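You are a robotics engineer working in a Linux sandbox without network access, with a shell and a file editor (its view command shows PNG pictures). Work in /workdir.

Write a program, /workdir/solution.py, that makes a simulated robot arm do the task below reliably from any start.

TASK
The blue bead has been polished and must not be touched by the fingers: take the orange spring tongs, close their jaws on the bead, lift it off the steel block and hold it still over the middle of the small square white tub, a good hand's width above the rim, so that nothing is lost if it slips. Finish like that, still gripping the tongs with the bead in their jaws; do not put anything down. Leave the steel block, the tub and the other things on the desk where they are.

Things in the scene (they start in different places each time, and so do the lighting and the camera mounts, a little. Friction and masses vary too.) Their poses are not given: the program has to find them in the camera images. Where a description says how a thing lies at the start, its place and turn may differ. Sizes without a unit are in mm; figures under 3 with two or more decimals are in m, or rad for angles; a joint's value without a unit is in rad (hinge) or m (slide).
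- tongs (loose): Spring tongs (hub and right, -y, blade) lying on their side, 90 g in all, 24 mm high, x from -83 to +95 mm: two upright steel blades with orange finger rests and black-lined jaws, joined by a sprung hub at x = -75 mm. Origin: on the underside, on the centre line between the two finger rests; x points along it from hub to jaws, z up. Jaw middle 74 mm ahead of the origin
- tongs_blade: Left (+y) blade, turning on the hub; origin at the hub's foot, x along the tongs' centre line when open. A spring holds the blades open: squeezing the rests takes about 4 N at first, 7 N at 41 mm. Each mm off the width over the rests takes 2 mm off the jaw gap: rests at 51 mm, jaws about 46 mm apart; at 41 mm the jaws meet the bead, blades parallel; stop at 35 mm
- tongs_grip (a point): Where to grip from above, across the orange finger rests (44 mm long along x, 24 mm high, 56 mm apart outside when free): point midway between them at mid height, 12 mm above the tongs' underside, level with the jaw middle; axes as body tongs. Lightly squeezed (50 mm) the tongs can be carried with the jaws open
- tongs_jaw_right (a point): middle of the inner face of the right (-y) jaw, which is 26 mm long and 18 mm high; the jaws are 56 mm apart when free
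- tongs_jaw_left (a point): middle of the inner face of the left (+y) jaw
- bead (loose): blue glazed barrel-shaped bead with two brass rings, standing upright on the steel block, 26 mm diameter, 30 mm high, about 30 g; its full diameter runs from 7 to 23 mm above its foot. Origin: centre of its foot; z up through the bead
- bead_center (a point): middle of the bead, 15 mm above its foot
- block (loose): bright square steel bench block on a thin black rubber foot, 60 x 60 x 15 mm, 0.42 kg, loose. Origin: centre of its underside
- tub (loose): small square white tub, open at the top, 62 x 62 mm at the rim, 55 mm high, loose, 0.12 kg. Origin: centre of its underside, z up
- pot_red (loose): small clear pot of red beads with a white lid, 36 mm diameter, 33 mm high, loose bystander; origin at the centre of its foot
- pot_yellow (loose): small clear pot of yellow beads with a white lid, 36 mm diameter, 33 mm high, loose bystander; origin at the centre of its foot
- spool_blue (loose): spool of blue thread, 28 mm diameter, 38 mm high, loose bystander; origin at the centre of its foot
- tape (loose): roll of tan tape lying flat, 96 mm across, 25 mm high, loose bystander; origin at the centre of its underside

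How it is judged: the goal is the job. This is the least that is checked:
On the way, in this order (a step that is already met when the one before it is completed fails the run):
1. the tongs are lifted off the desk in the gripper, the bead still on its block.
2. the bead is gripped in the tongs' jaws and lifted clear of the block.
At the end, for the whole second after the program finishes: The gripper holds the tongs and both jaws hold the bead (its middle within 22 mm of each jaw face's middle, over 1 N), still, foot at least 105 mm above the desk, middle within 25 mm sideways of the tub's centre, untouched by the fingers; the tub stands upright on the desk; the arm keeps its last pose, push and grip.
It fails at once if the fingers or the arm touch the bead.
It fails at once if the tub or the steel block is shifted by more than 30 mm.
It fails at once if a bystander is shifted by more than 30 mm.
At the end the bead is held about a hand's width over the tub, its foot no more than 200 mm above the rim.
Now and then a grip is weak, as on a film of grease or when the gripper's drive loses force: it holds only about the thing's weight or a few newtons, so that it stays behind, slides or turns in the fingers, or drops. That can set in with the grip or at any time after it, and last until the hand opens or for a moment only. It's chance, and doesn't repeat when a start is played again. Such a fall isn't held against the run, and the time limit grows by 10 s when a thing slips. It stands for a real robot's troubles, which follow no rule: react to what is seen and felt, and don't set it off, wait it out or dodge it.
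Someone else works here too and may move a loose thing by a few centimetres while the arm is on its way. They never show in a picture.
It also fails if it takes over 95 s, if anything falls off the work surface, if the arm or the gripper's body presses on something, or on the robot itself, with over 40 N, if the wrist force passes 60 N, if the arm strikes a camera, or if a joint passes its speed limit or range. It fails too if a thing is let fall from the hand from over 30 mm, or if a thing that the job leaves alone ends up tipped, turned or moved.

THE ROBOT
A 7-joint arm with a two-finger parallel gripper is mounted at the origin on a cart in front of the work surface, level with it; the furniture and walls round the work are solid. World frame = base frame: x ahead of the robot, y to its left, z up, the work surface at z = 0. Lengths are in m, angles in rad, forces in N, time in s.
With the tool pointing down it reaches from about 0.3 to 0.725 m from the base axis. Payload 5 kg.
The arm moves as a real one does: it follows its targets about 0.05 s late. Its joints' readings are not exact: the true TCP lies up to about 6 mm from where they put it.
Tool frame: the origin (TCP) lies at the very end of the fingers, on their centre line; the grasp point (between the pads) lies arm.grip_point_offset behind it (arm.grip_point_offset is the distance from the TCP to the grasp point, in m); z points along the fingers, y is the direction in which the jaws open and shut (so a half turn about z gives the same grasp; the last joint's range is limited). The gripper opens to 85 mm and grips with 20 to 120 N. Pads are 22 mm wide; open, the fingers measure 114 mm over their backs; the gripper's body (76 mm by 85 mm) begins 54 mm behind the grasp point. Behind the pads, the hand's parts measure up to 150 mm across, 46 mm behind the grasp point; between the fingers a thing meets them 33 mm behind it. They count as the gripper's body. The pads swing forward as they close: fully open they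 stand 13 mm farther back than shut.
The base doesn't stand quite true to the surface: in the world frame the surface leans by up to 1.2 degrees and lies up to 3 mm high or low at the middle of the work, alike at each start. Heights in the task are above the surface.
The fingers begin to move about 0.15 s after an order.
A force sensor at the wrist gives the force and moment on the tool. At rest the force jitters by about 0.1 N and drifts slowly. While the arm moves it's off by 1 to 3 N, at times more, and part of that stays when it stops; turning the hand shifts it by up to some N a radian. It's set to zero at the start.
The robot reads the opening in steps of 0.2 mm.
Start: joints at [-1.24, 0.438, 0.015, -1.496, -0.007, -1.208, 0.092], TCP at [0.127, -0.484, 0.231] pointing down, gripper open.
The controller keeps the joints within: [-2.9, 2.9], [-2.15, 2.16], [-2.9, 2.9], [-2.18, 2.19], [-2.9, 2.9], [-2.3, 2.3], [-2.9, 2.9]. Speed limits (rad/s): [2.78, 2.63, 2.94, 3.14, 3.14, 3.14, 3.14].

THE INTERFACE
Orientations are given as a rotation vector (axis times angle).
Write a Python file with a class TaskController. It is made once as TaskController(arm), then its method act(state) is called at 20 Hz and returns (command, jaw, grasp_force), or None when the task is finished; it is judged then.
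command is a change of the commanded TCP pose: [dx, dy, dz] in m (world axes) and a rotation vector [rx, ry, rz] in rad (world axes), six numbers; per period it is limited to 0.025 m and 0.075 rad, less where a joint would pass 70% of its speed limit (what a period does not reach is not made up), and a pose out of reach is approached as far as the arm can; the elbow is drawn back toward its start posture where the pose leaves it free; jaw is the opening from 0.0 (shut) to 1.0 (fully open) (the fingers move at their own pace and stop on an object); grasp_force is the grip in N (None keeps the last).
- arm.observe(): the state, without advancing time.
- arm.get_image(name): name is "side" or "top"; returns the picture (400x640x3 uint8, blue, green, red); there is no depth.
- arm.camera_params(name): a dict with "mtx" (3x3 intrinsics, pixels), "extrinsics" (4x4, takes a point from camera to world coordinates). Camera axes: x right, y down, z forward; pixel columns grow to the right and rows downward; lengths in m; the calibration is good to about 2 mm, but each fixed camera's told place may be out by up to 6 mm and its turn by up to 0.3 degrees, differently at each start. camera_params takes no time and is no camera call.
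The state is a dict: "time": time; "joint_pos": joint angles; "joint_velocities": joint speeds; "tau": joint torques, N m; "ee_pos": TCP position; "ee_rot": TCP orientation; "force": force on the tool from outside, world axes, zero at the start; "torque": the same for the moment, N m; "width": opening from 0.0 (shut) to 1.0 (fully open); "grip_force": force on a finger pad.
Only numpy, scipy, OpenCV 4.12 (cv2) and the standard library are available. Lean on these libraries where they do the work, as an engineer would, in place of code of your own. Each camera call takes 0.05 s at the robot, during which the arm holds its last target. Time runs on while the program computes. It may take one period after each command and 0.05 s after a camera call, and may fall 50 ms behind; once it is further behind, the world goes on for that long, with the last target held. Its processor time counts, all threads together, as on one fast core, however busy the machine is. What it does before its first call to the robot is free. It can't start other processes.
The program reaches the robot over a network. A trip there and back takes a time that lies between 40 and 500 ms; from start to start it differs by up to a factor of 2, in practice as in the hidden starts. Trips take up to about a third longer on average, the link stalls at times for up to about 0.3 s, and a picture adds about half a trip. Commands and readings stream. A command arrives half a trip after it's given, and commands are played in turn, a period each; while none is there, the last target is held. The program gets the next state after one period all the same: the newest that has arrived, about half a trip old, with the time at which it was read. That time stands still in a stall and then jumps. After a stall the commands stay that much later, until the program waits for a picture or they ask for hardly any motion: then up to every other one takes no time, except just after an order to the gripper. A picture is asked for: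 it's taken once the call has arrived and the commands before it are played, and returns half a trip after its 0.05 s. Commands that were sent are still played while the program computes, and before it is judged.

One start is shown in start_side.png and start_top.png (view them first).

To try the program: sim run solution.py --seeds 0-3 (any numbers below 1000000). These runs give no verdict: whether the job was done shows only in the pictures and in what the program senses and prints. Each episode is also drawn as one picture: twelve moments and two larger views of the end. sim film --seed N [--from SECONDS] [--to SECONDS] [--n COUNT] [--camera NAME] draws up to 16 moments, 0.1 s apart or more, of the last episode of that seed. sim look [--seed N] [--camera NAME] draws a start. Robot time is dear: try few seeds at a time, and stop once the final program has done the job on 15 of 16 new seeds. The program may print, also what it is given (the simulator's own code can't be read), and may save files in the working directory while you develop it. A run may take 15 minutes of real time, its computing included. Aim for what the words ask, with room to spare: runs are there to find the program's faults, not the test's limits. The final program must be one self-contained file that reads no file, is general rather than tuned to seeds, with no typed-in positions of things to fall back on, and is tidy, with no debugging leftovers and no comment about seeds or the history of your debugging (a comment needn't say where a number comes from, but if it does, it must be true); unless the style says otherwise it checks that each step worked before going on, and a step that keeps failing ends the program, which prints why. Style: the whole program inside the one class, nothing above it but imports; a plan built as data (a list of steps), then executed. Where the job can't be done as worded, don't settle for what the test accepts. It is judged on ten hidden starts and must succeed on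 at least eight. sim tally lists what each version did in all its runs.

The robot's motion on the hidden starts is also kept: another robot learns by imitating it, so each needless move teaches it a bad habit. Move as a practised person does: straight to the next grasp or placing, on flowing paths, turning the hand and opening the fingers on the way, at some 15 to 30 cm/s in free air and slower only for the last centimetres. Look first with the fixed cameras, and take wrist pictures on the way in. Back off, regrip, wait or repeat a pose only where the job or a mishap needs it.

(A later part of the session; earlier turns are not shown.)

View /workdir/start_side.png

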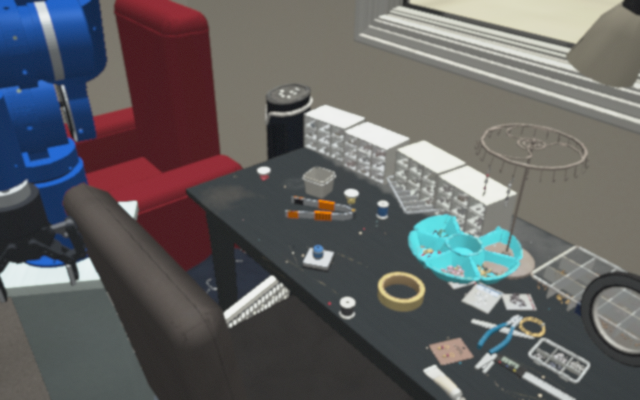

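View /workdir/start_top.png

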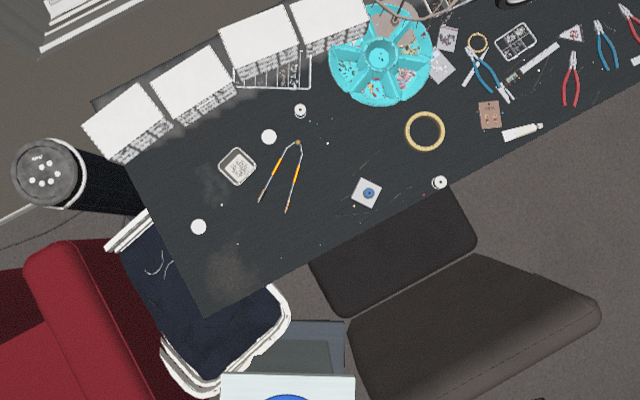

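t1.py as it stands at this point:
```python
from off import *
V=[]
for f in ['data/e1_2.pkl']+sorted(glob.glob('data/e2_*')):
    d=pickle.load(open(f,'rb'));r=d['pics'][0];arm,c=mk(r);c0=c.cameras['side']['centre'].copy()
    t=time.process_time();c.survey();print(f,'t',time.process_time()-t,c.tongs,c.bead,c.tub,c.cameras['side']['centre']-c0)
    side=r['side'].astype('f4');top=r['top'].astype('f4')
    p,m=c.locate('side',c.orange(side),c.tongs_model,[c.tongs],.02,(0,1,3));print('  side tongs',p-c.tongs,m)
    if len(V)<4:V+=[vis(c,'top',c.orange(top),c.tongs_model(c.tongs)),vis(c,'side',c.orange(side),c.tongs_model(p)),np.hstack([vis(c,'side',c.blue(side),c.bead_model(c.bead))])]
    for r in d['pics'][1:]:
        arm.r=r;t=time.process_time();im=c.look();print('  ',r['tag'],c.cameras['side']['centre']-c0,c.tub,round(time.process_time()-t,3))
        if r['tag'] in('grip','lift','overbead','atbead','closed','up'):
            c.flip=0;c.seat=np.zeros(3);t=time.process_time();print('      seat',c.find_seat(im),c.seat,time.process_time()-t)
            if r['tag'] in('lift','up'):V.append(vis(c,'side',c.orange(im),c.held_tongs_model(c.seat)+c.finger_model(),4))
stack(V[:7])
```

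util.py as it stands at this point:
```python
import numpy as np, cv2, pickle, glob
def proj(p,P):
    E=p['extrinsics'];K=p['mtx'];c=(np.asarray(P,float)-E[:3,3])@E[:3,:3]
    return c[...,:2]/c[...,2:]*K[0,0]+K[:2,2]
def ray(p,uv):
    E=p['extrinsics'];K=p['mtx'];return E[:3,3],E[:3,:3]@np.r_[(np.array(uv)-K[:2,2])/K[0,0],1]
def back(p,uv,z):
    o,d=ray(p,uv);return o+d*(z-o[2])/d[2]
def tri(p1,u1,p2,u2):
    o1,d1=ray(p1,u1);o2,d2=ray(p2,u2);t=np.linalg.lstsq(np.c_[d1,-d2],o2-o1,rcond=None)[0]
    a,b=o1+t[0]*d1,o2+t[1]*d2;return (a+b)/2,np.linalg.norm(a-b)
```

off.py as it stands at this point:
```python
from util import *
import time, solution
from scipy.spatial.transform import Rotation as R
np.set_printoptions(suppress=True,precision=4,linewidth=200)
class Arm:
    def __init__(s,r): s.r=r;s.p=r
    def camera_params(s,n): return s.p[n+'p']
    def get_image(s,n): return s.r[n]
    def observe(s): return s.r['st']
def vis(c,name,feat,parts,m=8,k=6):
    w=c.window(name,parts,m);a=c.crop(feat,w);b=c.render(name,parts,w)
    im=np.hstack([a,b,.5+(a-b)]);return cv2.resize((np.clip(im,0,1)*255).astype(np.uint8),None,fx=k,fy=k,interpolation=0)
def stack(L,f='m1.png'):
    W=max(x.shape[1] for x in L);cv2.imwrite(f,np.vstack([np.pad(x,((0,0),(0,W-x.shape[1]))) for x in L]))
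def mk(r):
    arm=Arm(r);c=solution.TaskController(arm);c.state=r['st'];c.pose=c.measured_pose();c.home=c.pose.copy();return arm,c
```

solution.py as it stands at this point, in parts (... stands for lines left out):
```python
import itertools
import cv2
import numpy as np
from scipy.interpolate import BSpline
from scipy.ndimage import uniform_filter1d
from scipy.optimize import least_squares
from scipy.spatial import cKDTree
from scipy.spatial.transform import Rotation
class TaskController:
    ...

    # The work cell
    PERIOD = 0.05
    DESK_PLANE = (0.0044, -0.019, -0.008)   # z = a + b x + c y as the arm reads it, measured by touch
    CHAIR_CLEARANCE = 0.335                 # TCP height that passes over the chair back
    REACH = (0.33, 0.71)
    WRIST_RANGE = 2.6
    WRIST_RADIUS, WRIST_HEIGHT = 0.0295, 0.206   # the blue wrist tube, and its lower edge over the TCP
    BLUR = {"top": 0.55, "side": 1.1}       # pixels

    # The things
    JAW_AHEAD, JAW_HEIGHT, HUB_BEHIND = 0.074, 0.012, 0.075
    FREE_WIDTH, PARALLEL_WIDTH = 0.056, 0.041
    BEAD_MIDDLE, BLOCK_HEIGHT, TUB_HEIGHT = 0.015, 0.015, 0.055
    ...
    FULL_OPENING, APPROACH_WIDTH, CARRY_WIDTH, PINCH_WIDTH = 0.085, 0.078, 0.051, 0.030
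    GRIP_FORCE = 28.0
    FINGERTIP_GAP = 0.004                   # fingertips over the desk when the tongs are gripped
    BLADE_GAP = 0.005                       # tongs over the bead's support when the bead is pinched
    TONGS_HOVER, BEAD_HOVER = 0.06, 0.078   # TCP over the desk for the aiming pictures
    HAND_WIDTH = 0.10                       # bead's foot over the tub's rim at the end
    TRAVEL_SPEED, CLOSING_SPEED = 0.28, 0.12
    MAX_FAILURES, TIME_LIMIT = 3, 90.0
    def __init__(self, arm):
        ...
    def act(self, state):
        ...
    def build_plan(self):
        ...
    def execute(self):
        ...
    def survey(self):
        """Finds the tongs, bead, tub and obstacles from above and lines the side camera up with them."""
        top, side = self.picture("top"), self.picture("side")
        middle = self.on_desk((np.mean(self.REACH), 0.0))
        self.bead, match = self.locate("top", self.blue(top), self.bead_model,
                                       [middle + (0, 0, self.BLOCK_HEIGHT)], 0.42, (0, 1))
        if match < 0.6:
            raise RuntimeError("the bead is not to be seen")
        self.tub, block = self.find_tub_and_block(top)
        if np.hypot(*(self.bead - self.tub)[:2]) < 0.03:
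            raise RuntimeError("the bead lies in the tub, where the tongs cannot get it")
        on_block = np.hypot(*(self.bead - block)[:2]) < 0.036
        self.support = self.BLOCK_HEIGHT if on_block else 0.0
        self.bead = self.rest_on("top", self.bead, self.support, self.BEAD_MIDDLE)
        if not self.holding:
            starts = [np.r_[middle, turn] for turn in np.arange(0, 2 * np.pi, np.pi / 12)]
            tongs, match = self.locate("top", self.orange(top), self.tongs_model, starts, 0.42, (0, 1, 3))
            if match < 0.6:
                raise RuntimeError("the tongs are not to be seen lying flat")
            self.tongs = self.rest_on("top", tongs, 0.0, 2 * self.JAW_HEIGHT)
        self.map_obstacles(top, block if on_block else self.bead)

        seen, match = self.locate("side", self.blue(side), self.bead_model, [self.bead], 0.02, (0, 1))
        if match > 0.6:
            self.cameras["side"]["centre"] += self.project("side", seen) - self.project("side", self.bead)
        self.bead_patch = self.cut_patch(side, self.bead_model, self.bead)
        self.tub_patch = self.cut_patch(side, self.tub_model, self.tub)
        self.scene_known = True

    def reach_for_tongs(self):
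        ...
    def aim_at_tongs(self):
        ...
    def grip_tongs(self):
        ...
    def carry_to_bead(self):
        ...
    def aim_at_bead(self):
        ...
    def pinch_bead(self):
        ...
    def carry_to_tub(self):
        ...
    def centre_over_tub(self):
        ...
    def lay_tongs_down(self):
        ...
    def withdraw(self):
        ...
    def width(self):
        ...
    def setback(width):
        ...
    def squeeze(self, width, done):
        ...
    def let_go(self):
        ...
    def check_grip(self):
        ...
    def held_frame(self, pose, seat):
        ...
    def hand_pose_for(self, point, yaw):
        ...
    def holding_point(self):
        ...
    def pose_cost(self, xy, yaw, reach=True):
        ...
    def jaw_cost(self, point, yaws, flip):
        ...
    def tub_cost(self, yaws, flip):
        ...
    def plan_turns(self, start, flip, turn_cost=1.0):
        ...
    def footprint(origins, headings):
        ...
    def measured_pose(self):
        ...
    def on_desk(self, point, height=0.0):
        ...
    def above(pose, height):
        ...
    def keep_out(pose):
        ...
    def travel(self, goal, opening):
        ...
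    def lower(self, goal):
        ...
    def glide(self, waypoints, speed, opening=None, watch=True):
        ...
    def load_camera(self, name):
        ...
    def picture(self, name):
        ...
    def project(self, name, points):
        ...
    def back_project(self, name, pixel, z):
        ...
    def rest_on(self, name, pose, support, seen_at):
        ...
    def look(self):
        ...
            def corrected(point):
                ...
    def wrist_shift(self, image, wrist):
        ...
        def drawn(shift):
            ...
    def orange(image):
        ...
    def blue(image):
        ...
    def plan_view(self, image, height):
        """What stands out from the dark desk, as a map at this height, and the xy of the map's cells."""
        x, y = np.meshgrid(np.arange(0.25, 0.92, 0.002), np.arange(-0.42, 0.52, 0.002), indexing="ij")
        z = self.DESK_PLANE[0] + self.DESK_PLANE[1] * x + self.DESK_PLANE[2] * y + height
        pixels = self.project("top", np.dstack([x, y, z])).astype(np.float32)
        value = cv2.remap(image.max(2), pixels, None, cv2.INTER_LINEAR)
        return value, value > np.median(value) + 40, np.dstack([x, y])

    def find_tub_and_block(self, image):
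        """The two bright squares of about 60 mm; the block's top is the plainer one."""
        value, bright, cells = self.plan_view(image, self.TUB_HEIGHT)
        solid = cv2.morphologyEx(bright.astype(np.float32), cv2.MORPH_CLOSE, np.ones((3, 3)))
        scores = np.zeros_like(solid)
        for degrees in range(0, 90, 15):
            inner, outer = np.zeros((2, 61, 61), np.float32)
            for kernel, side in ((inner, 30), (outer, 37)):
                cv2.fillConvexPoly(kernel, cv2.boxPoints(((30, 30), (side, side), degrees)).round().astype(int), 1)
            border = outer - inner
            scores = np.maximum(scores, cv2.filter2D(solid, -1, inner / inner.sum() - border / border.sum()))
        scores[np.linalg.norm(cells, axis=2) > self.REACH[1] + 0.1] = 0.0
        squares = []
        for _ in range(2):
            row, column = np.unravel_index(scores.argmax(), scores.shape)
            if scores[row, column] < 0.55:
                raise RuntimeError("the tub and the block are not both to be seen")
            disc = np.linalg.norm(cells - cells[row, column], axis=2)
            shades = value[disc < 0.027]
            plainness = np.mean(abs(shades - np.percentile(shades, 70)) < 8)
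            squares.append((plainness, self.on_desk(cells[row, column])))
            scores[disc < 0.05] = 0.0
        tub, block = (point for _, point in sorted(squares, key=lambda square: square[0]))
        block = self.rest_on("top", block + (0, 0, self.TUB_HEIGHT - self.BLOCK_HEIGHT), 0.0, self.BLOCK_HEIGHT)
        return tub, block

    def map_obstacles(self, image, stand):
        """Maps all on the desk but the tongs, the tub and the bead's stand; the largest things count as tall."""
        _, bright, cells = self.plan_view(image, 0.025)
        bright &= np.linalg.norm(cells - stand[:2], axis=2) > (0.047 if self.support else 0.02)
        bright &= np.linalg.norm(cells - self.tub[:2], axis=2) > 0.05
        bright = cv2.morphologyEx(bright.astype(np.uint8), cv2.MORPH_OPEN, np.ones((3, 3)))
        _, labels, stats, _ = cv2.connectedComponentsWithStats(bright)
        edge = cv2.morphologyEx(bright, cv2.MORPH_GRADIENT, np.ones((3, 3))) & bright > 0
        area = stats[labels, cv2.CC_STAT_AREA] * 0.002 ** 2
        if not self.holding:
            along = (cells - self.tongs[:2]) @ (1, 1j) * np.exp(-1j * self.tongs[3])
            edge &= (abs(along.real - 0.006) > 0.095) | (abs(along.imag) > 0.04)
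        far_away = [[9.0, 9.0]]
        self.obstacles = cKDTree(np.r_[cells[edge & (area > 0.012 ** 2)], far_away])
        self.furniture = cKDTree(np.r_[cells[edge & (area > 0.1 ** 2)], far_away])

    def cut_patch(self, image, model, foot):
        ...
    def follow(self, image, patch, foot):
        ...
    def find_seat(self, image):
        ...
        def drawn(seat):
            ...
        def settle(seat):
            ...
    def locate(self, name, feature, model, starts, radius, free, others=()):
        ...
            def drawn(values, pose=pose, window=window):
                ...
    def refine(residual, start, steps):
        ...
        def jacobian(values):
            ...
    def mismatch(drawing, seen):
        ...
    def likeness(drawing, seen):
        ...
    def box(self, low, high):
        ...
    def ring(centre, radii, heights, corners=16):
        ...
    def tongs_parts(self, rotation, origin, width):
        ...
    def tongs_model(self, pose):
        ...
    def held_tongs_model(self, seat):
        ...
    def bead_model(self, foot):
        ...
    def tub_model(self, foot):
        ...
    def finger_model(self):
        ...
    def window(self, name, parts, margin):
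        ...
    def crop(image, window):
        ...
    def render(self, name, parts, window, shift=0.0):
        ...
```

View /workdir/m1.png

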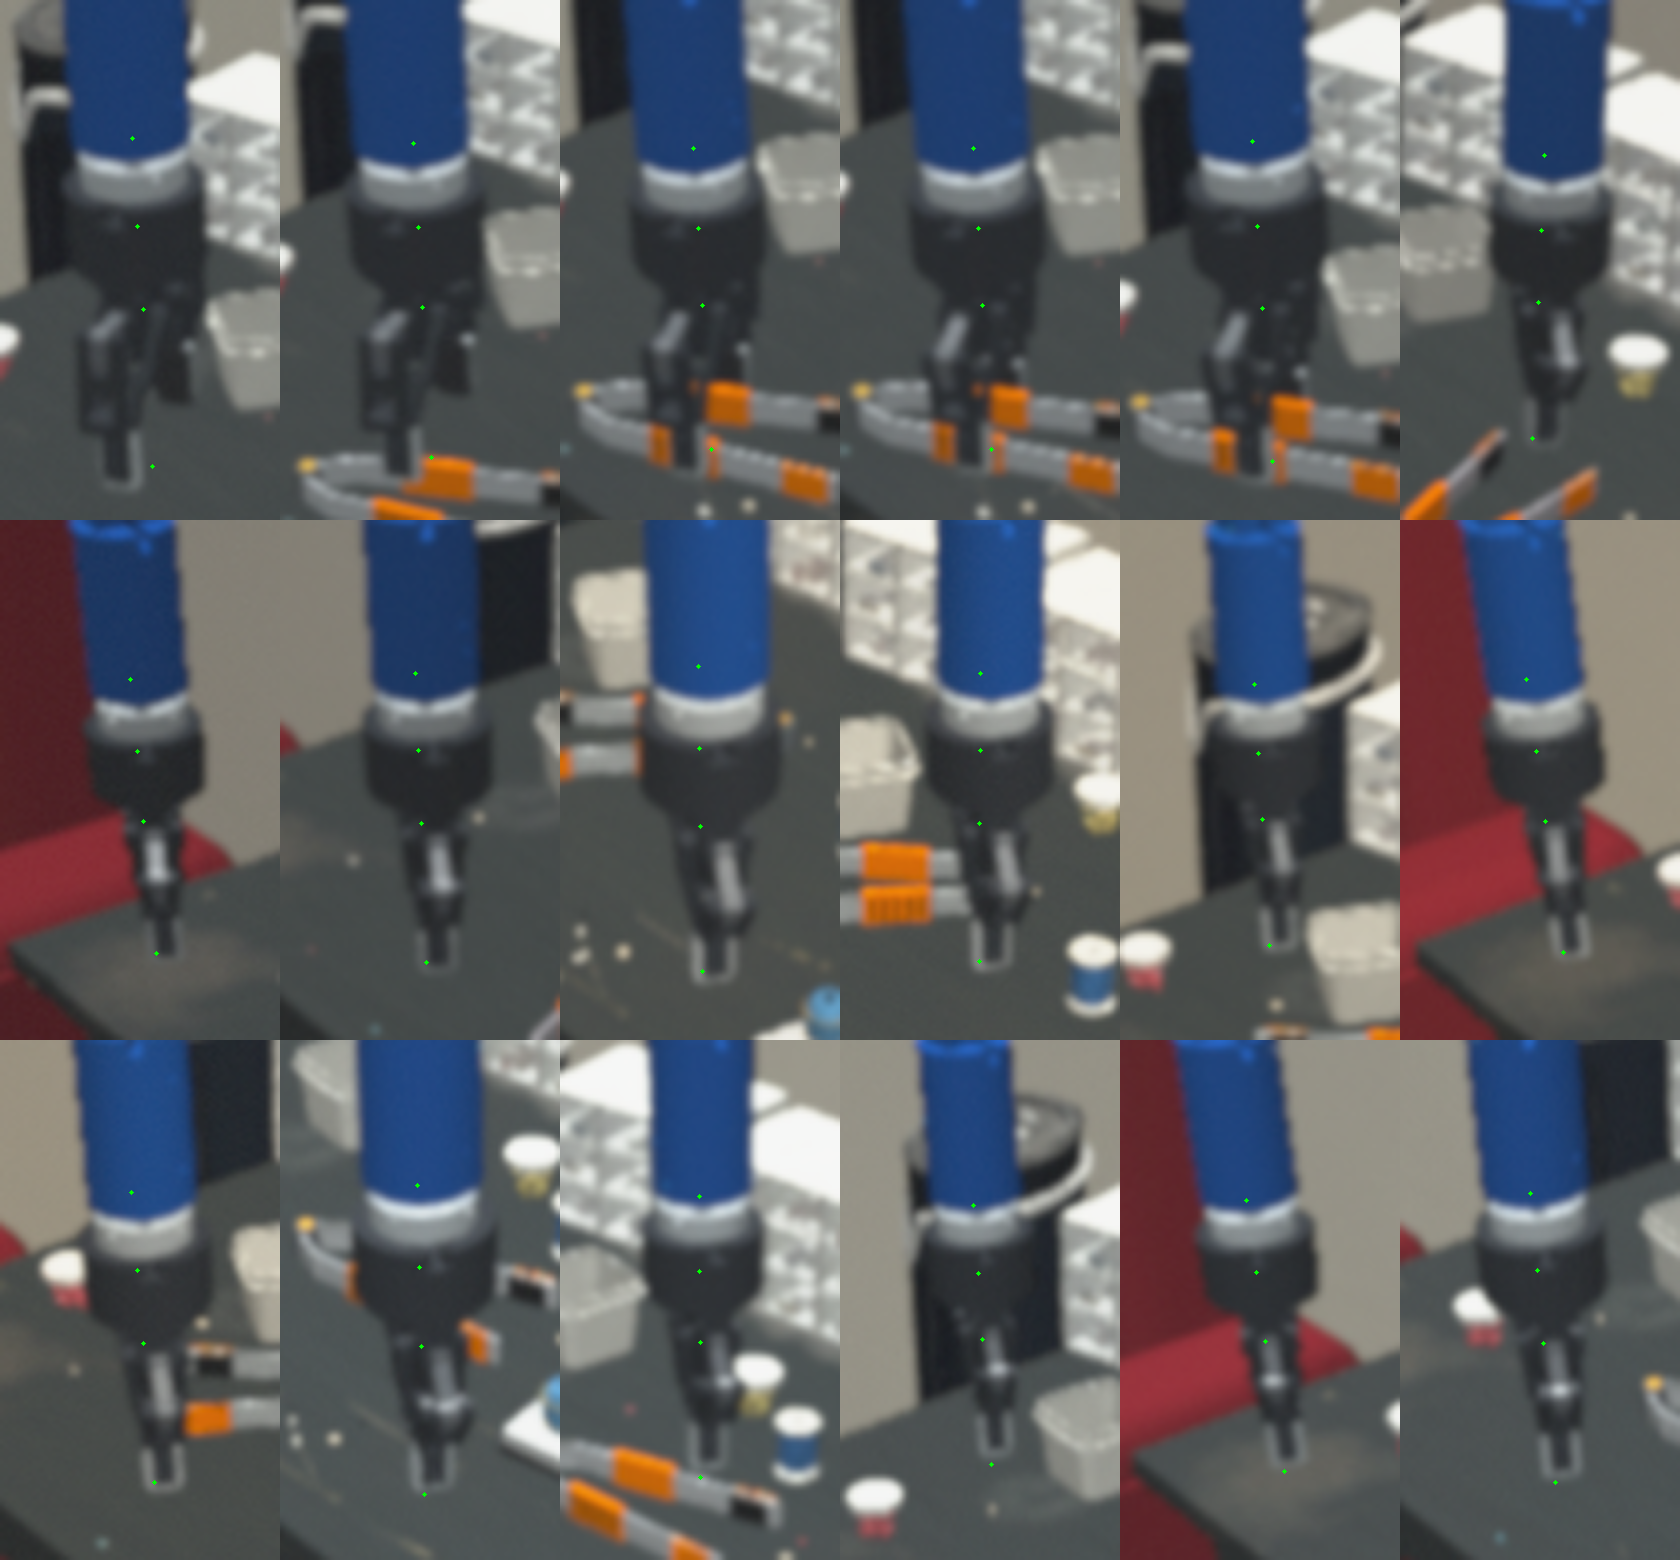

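```bash
cd /workdir; python3 - <<'E'
s=open('/workdir/solution.py').read()
a=s.index("    def find_tub_and_block(");b=s.index("    def map_obstacles(")
s=s[:a]+'''    def find_square(self, image, what, side, height, not_near=None):
        """Foot of the bright square of this side, seen at this height, that has dark desk round it."""
        bright, cells = self.plan_view(image, height)
        solid = cv2.morphologyEx(bright.astype(np.float32), cv2.MORPH_CLOSE, np.ones((3, 3)))
        scores = np.zeros_like(solid)
        for degrees in range(0, 90, 10):
            core, inner, outer = masks = np.zeros((3, 65, 65), np.float32)
            for mask, size in zip(masks, (side - 0.02, side, side + 0.014)):
                corners = cv2.boxPoints(((32, 32), (size / self.CELL - 1,) * 2, degrees))
                cv2.fillConvexPoly(mask, (16 * corners).round().astype(np.int32), 1, shift=4)
            rim, border = inner - core, outer - inner
            kernel = (rim / rim.sum() + core / core.sum()) / 2 - border / border.sum()
            scores = np.maximum(scores, cv2.filter2D(solid, -1, kernel))
        scores[np.linalg.norm(cells, axis=2) > self.REACH[1] + 0.1] = 0.0
        if not_near is not None:
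            scores[np.linalg.norm(cells - not_near[:2], axis=2) < 0.04] = 0.0
        best = np.unravel_index(scores.argmax(), scores.shape)
        if scores[best] < 0.55:
            raise RuntimeError(f"the {what} is not to be seen")
        self.dbg = scores[best]
        return self.on_desk(cells[best])

'''+s[b:]
s=s.replace("self.tub, block = self.find_tub_and_block(top)",'''self.tub = self.find_square(top, "tub", 0.070, self.TUB_HEIGHT)
        block = self.find_square(top, "block", 0.057, self.BLOCK_HEIGHT, not_near=self.tub)''')
s=s.replace("return value, value > np.median(value) + 40,","return value > np.median(value) + 35,").replace("_, bright, cells = self.plan","bright, cells = self.plan")
s=s.replace("0.92, 0.002), np.arange(-0.42, 0.52, 0.002), indexing","0.92, self.CELL), np.arange(-0.42, 0.52, self.CELL), indexing").replace("* 0.002 ** 2","* self.CELL ** 2")
s=s.replace('''# pixels
''','''# pixels
    CELL = 0.002                            # of the maps made from the top picture
''',1)
open('/workdir/solution.py','w').write(s)
E
python3 t1.py
```

```text
data/e1_2.pkl t 0.3009855599999999 [ 0.5433 -0.0793 -0.0053  5.7741] [ 0.715  -0.0507  0.0062] [ 0.66    0.152  -0.0094] [-2.7335 -2.0763]
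  side tongs [ 0.001  -0.0045 -0.     -0.014 ] 0.9752978
   hover [-0.3698  2.5257] [ 0.6588  0.1783 -0.0094] 0.007
   low [-0.4504  2.5265] [ 0.6604  0.1767 -0.0094] 0.005
   down [0.0511 2.3319] [ 0.658   0.1774 -0.0094] 0.005
   grip [-0.0155  2.3366] [ 0.6582  0.1773 -0.0094] 0.005
      seat True [-0.0039  0.0114  0.0225] 0.02404872999999985
   lift [-0.2543  2.3266] [ 0.6586  0.176  -0.0094] 0.005
      seat True [-0.0031  0.0114  0.0178] 0.02288241999999996
   overbead [-0.1613  2.1501] [ 0.6581  0.1753 -0.0094] 0.005
      seat True [-0.0029  0.0103  0.0036] 0.020647720000000147
   atbead [-0.2613  2.1464] [ 0.6584  0.1752 -0.0094] 0.005
      seat True [-0.0032  0.0103  0.0095] 0.020080529999999985
   closed [-0.0989  2.0516] [ 0.6579  0.1749 -0.0094] 0.005
      seat True [-0.0045  0.0099  0.022 ] 0.02415663999999995
   up [-0.6309  1.8019] [ 0.6589  0.1735 -0.0094] 0.006
      seat True [-0.0034  0.0096  0.0268] 0.024127549999999998
data/e2_3.pkl t 0.29228516000000004 [ 0.6136 -0.117  -0.0063  0.777 ] [ 0.6802 -0.2373  0.0084] [ 0.636   0.202  -0.0093] [ 0.2814 -3.0696]
  side tongs [-0.0002 -0.0054 -0.     -0.0137] 0.93825597
   t [1.77   2.8656] [ 0.6352  0.2378 -0.0094] 0.006
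   t [1.8239 3.7986] [ 0.6381  0.2418 -0.0094] 0.004
   t [2.8056 3.44  ] [ 0.6349  0.2401 -0.0094] 0.005
data/e2_4.pkl t 0.32194924000000014 [ 0.612   0.0665 -0.0078  2.9934] [ 0.6439 -0.2531  0.0092] [ 0.608   0.174  -0.0085] [4.0733 1.0071]
  side tongs [-0.0026 -0.0007 -0.     -0.036 ] 0.98139095
   t [3.2246 3.07  ] [ 0.6113  0.1802 -0.0085] 0.005
   t [2.6631 2.5751] [ 0.6132  0.1816 -0.0086] 0.005
   t [2.4926 2.277 ] [ 0.6134  0.1799 -0.0086] 0.005
   t [2.1101 2.8294] [ 0.6149  0.1826 -0.0086] 0.005
   t [3.3117 2.8676] [ 0.6116  0.1835 -0.0086] 0.005
Traceback (most recent call last):
  File "/workdir/t1.py", line 5, in <module>
    t=time.process_time();c.survey();print(f,'t',time.process_time()-t,c.tongs,c.bead,c.tub,c.cameras['side']['centre']-c0)
                          ~~~~~~~~^^
  File "/workdir/solution.py", line 119, in survey
    raise RuntimeError("the bead lies in the tub, where the tongs cannot get it")
RuntimeError: the bead lies in the tub, where the tongs cannot get it
```

```bash
cd /workdir; mkdir -p looks; for s in $(seq 100 159); do for c in top side; do f=$(sim look --seed $s --camera $c | awk '{print $2}'); mv $f looks/${c}_$s.png; done; done; python3 - <<'E'
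from util import *
L=[cv2.imread(f'looks/top_{s}.png')[70:300,160:470] for s in range(100,129)]
L=[pickle.load(open('data/e2_5.pkl','rb'))['pics'][0]['top'][70:300,160:470]]+L
cv2.imwrite('m2.png',np.vstack([np.hstack(L[i:i+6]) for i in range(0,30,6)]))
E
sed -i 's/0.0295, 0.206/0.0295, 0.196/' solution.py; sed -i 's/^for f in .*/for f in ["data\/e1_2.pkl","data\/e2_3.pkl"]:/' t1.py; python3 t1.py
```

View /workdir/m2.png

View /workdir/m1.png

```text
data/e1_2.pkl t 0.31569868 [ 0.5433 -0.0793 -0.0053  5.7741] [ 0.715  -0.0507  0.0062] [ 0.66    0.152  -0.0094] [-2.7335 -2.0763]
  side tongs [ 0.001  -0.0045 -0.     -0.014 ] 0.9752978
   hover [-0.6845 -1.9913] [ 0.6546  0.1538 -0.0093] 0.005
   low [-0.7232 -1.8034] [ 0.6563  0.1533 -0.0094] 0.005
   down [-0.1075 -1.7984] [ 0.6539  0.1551 -0.0094] 0.005
   grip [-0.2325 -1.786 ] [ 0.6542  0.155  -0.0094] 0.005
      seat True [-0.0038 -0.0004  0.0179] 0.019187810000000027
   lift [-0.5082 -2.0484] [ 0.6544  0.1524 -0.0093] 0.005
      seat True [-0.0029 -0.0003  0.0169] 0.0185168
   overbead [-0.2538 -2.1403] [ 0.6537  0.1522 -0.0093] 0.006
      seat True [-0.0032 -0.0014  0.0025] 0.021077910000000033
   atbead [-0.2418 -1.9589] [ 0.6539  0.1529 -0.0093] 0.004
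      seat True [-0.0037 -0.0014  0.0065] 0.018016409999999983
   closed [-0.1286 -2.0603] [ 0.6535  0.1526 -0.0093] 0.005
      seat True [-0.0051 -0.0016  0.0251] 0.022954130000000017
   up [-0.6665 -2.8404] [ 0.6539  0.149  -0.0093] 0.006
      seat True [-0.0039 -0.0016  0.0322] 0.019047999999999954
data/e2_3.pkl t 0.29607472999999995 [ 0.6136 -0.117  -0.0063  0.777 ] [ 0.6802 -0.2373  0.0084] [ 0.636   0.202  -0.0093] [ 0.2814 -3.0696]
  side tongs [-0.0002 -0.0054 -0.     -0.0137] 0.93825597
   t [ 1.9237 -0.966 ] [ 0.6313  0.2159 -0.0093] 0.005
   t [ 1.4605 -0.0146] [ 0.6355  0.2197 -0.0093] 0.005
   t [ 2.7213 -0.5177] [ 0.6315  0.2173 -0.0093] 0.005
```

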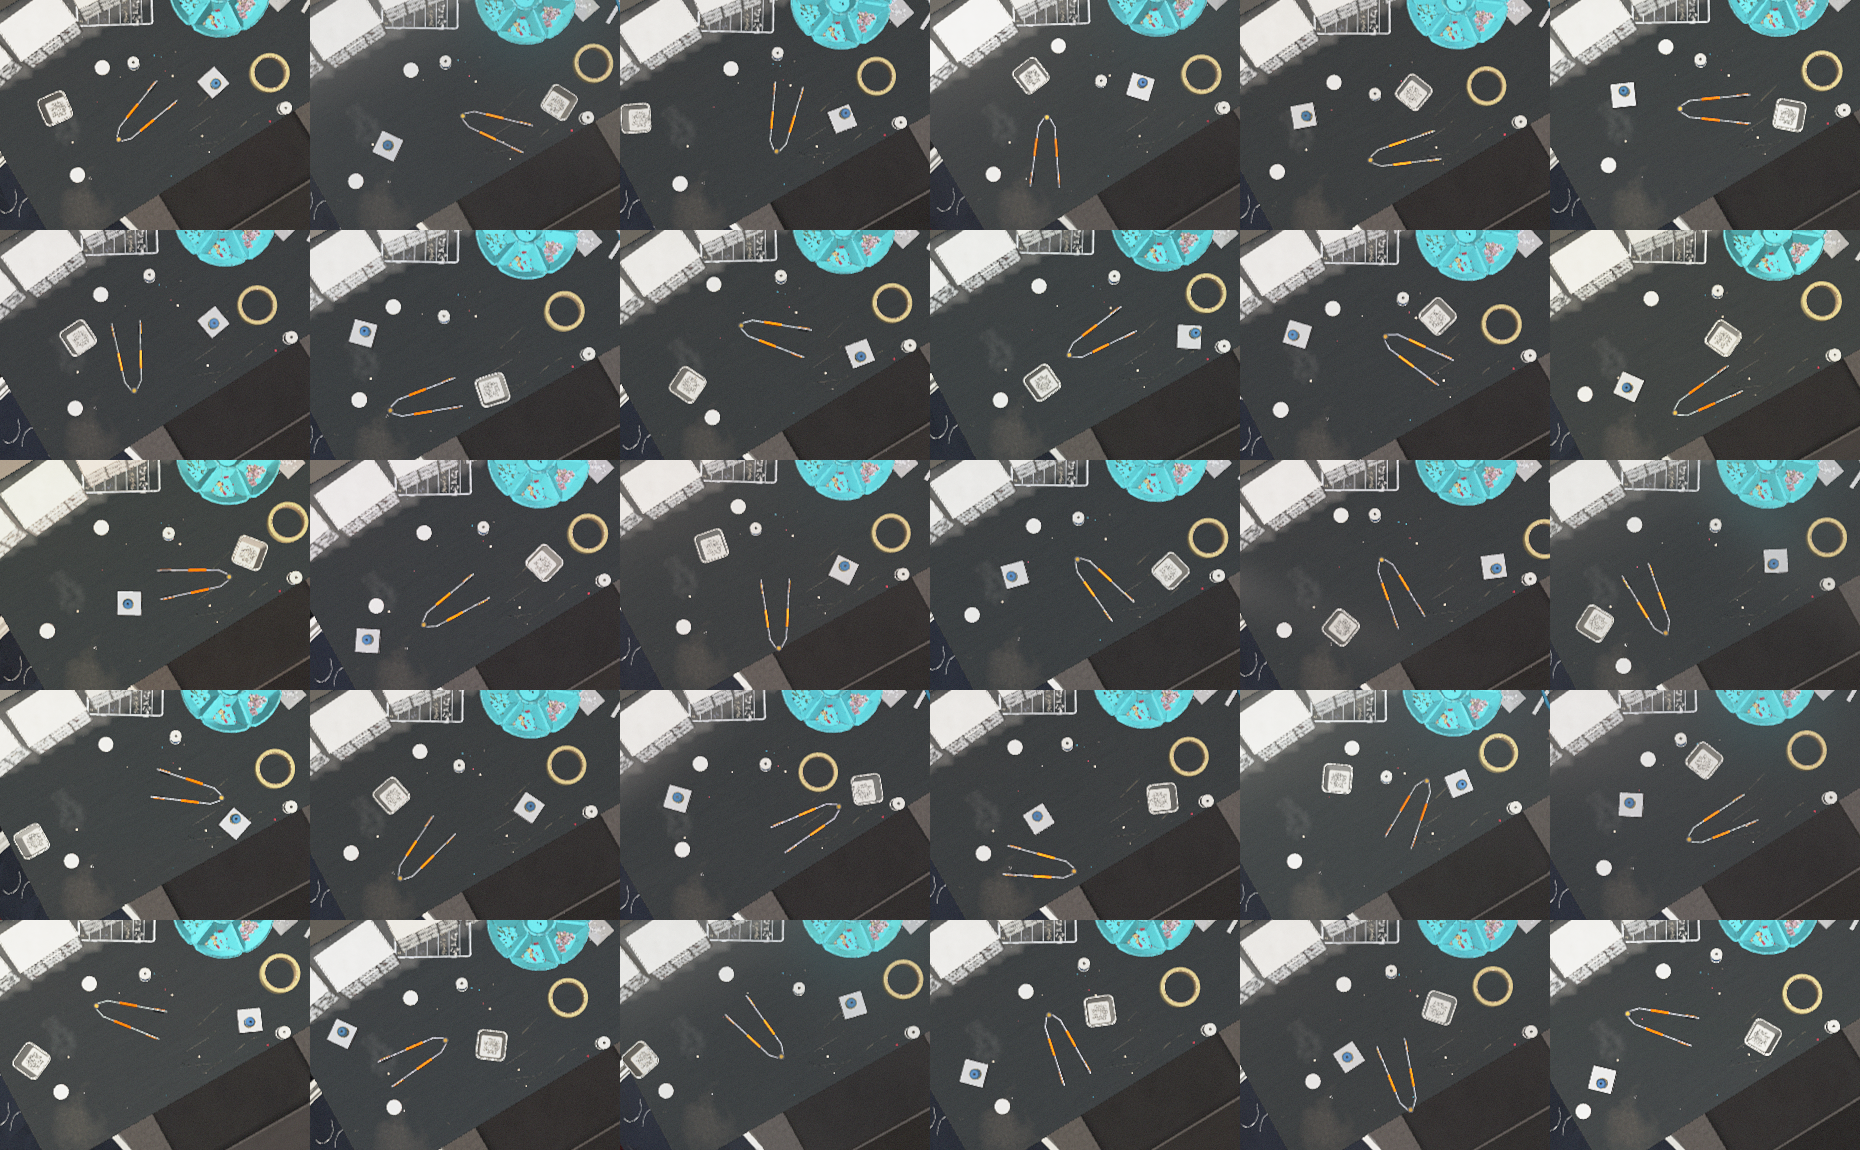

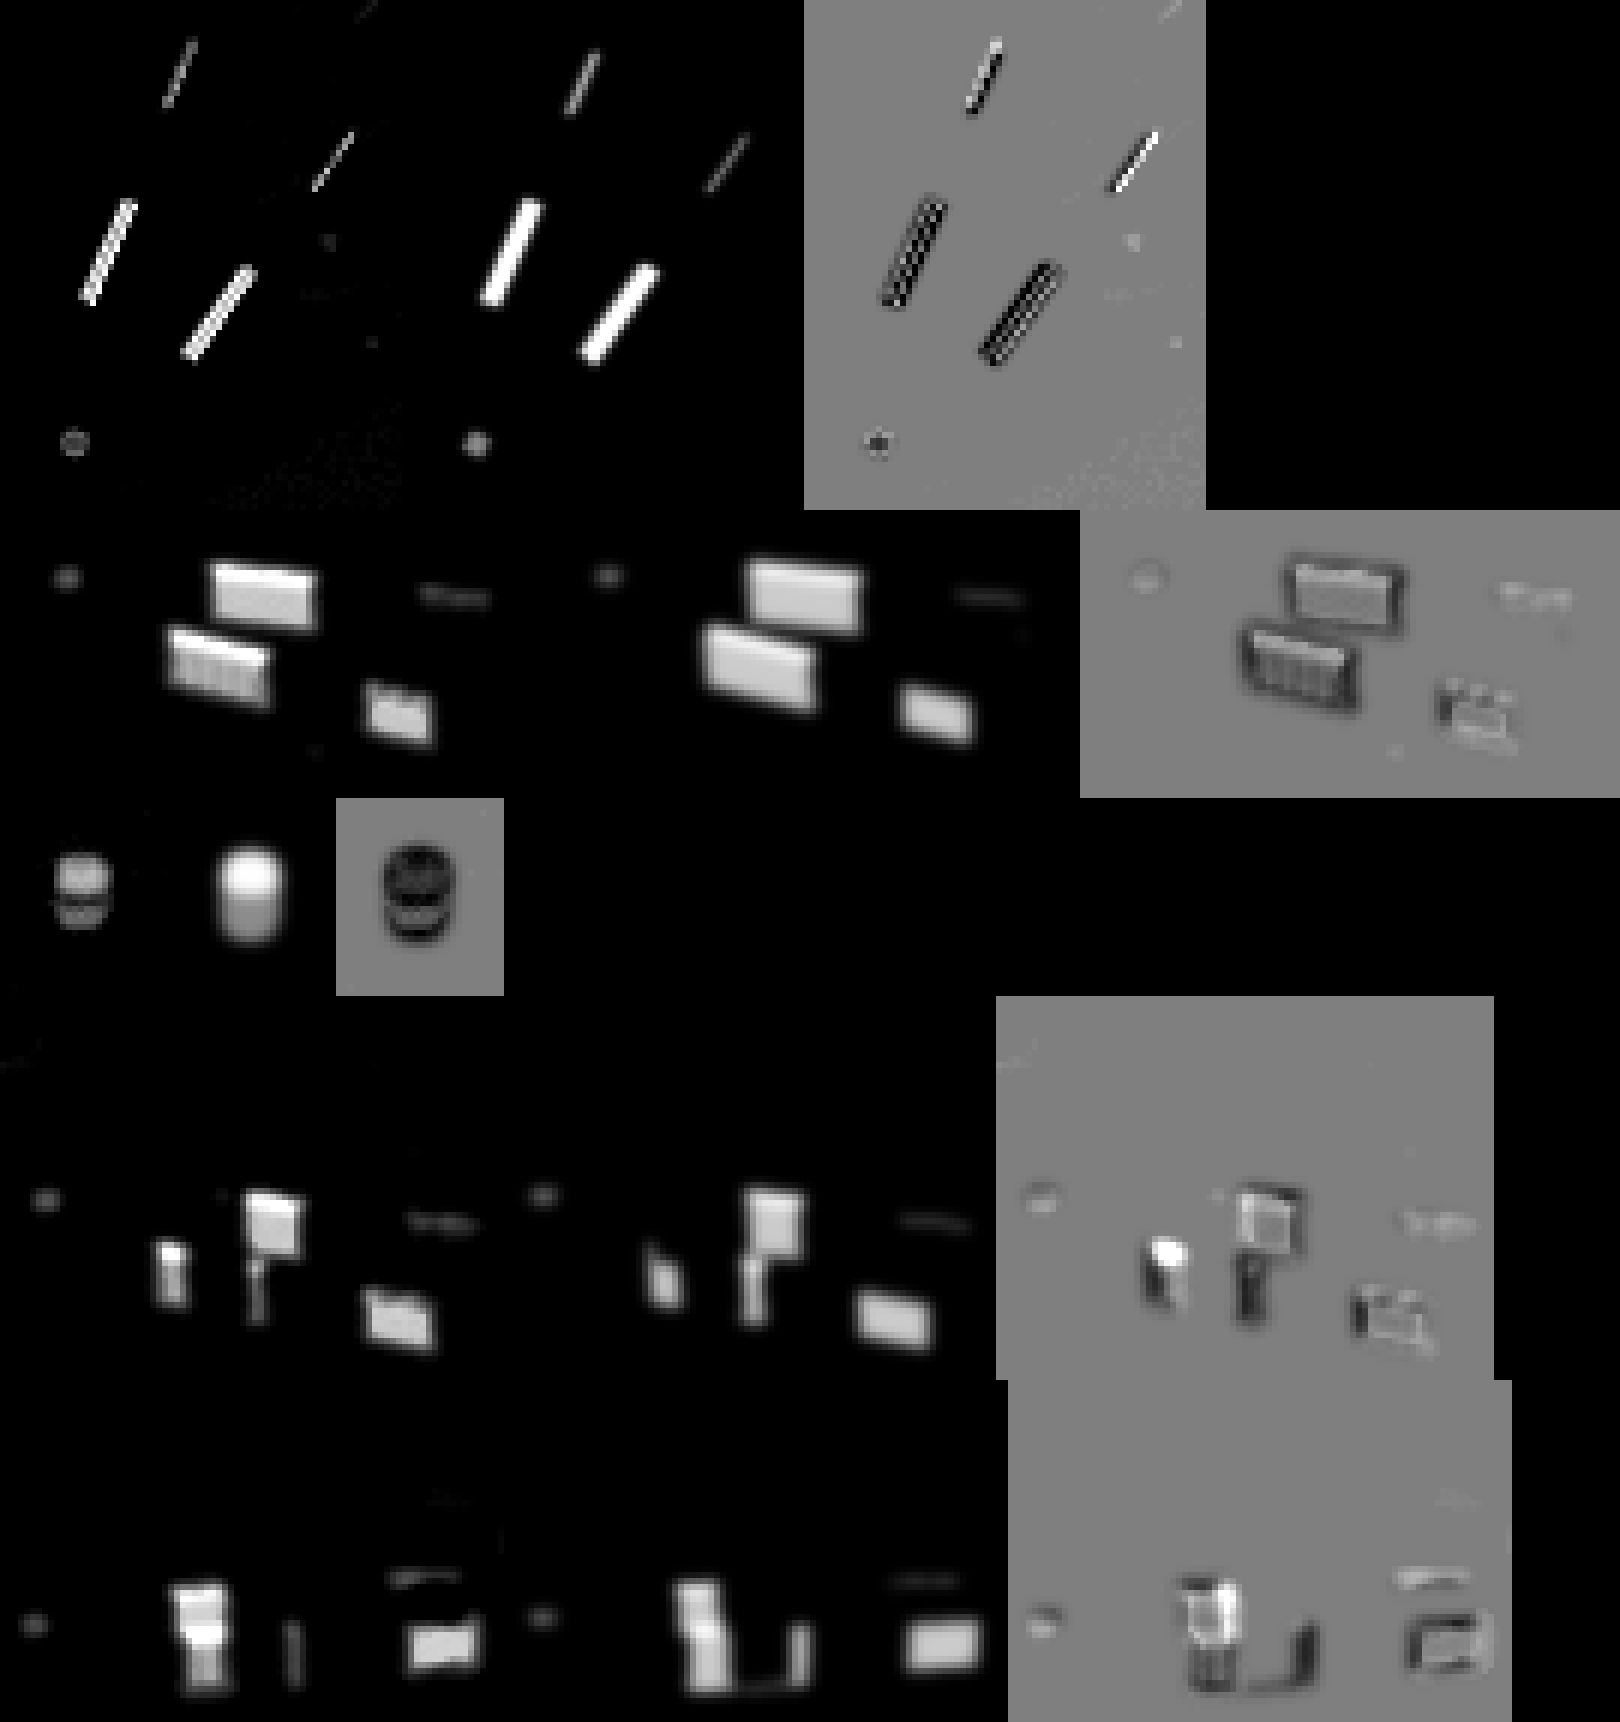

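```bash
cd /workdir; cat > fitgeo.py <<'E'
from off import *
from scipy.optimize import minimize
T=solution.TaskController
G=dict(rx=22,ri=14,ro=20.5,rz=24,j0=61,j1=87,ji=17,jo=19,jz0=3,jz1=21,top=1.15,jtop=.8,ang=41,blur=1.1,pw=11,pt=8,fw=15,fz=30,fo=20)
ST=dict(top=.1,jtop=.1,blur=.1)
def tp(self,rotation,origin,width):
    g=G
    blade = [(self.box((-g['rx'], g['ri'], 0), (g['rx'], g['ro'], g['rz'])), 0.8, g['top']),(self.box((g['j0'], g['ji'], g['jz0']), (g['j1'], g['jo'], g['jz1'])), 0.8, g['jtop']),(self.box((g['j0'], 13, 3), (g['j1'], g['ji'], 21)), 0.0, 0.0),(self.box((22, 15.5, 3), (61, 17.5, 21)), 0.0, 0.0),(self.box((-55, 15.5, 3), (-22, 17.5, 21)), 0.0, 0.0)]
    hub = np.array([-self.HUB_BEHIND, 0.0, 0.0])
    spread = R.from_euler("z", (width - g['ang']/1000) / .15).as_matrix()
    parts = [(self.box((-79, -4, 0), (-71, 4, 24)), 0.0, 0.55)]
    for points, sides, face in blade:
        points = (points - hub) @ spread.T + hub
        parts += [(points, sides, face), (points * (1, -1, 1), sides, face)]
    return [(points @ rotation.T + origin, sides, face) for points, sides, face in parts]
T.tongs_parts=tp
tilt=R.from_rotvec([-.008,.019,0]).as_matrix()
T.tongs_model=lambda s,p:s.tongs_parts(tilt@R.from_euler('z',p[3]).as_matrix(),p[:3],.056)
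def fm(self):
    g=G;half = 500 * self.width()
    finger = [self.box((-g['pw'], half, 0), (g['pw'], half + g['pt'], 38)), self.box((-g['fw'], half + 2, g['fz']), (g['fw'], half + g['fo'], 80))]
    rotation = R.from_euler("z", self.seen_pose[3]).as_matrix()
    tips = self.seen_pose[:3] + (0, 0, self.setback(self.width()))
    return [(points * (1, side, 1) @ rotation.T + tips, 0.0, 0.0) for points in finger for side in (1, -1)]
T.finger_model=fm
cases=[]
for f in ['data/e1_2.pkl','data/e2_3.pkl','data/e2_4.pkl','data/e2_5.pkl']:
    d=pickle.load(open(f,'rb'));r=d['pics'][0];arm,c=mk(r)
    try:c.survey()
    except Exception as e:
        c.tongs=c.locate('top',c.orange(r['top'].astype('f4')),c.tongs_model,[np.r_[.52,0,0,t] for t in np.arange(0,6.3,.26)],.4,(0,1,3))[0]
    for n in('top','side'): cases.append([c,n,c.orange(r[n].astype('f4')),c.tongs.copy(),None])
    if 'e1' in f:
        for r in d['pics'][5:]:
            arm,c=mk(d['pics'][0]);c.survey();arm.r=r;im=c.look();c.flip=0;c.seat=np.zeros(3);cases.append([c,'held',c.orange(im),None,None])
def poses():
    for k in cases:
        c,n,f,p,_=k
        if n=='held': c.find_seat.__func__; c.orange=lambda im,f=f:f; c.find_seat(None);k[4]=c.window('side',c.held_tongs_model(c.seat),5)
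        else: k[3]=c.locate(n,f,c.tongs_model,[p],.03,(0,1,3))[0];k[4]=c.window(n,c.tongs_model(k[3]),5)
def res(v):
    G.update(zip(G,v));T.BLUR['side']=G['blur'];o=[]
    for c,n,f,p,w in cases:
        d=c.render('side',c.held_tongs_model(c.seat)+c.finger_model(),w) if n=='held' else c.render(n,c.tongs_model(p),w)
        o.append(c.mismatch(d,c.crop(f,w))*(.6 if n=='top' else 1))
    return np.concatenate(o+[(v-v0)/steps*.15])
v0=np.array(list(G.values()),float);v=v0.copy();steps=np.array([ST.get(k,.7) for k in G])
for it in range(5):
    poses();v=T.refine(res,v,steps);print((res(v)**2).sum(),{k:round(x,2) for k,x in G.items()} if it==4 else '')
for c,n,f,p,w in cases: print(n,p if p is not None else c.seat)
E
python3 fitgeo.py | sed 's/np.float64//g'; python3 - <<'E'
from util import *
L=[]
import solution
for s in range(100,124):
    im=cv2.imread(f'looks/side_{s}.png');f=cv2.GaussianBlur(solution.TaskController.blue(im.astype('f4'))*(im[...,0]>150),(0,0),2);f[:,:200]=0;f[:,410:]=0;f[330:]=0
    v,u=np.unravel_index(f.argmax(),f.shape);p=im[v-10:v+16,u-13:u+13]
    g=np.clip(solution.TaskController.blue(p.astype('f4'))*255,0,255).astype('u1');h=np.clip((p[...,0].astype(int)-p[...,2])*2.2,0,255).astype('u1')
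    L.append(cv2.resize(np.vstack([p,np.dstack([g]*3),np.dstack([h]*3)]),None,fx=6,fy=6,interpolation=0))
cv2.imwrite('m2.png',np.vstack([np.hstack(L[:12]),np.hstack(L[12:])]))
E
```

View /workdir/m2.png

```text
71.33965265117418 
65.47752680709395 
64.92001706171341 
64.84999017033334 
64.82534513017828 {'rx': (20.25), 'ri': (13.79), 'ro': (18.71), 'rz': (23.42), 'j0': (63.74), 'j1': (88.12), 'ji': (15.86), 'jo': (18.05), 'jz0': (4.17), 'jz1': (21.38), 'top': (1.37), 'jtop': (0.8), 'ang': (38.25), 'blur': (0.96), 'pw': (11.82), 'pt': (8.23), 'fw': (11.49), 'fz': (33.12), 'fo': (15.29)}
top [ 0.5433 -0.0797 -0.0053  5.7717]
side [ 0.5437 -0.0831 -0.0053  5.7691]
held [-0.0027 -0.0008  0.0079]
held [-0.0036 -0.0016 -0.0016]
held [-0.0041 -0.0014  0.0034]
held [-0.0051 -0.0016  0.0227]
held [-0.0042 -0.0017  0.0316]
top [ 0.6135 -0.1169 -0.0063  0.7743]
side [ 0.6136 -0.1218 -0.0063  0.7734]
top [ 0.6113  0.0665 -0.0077  2.9825]
side [ 0.6091  0.0662 -0.0077  2.9887]
top [0.6091 0.0051 0.     5.4783]
side [0.6066 0.0097 0.     5.477 ]
```

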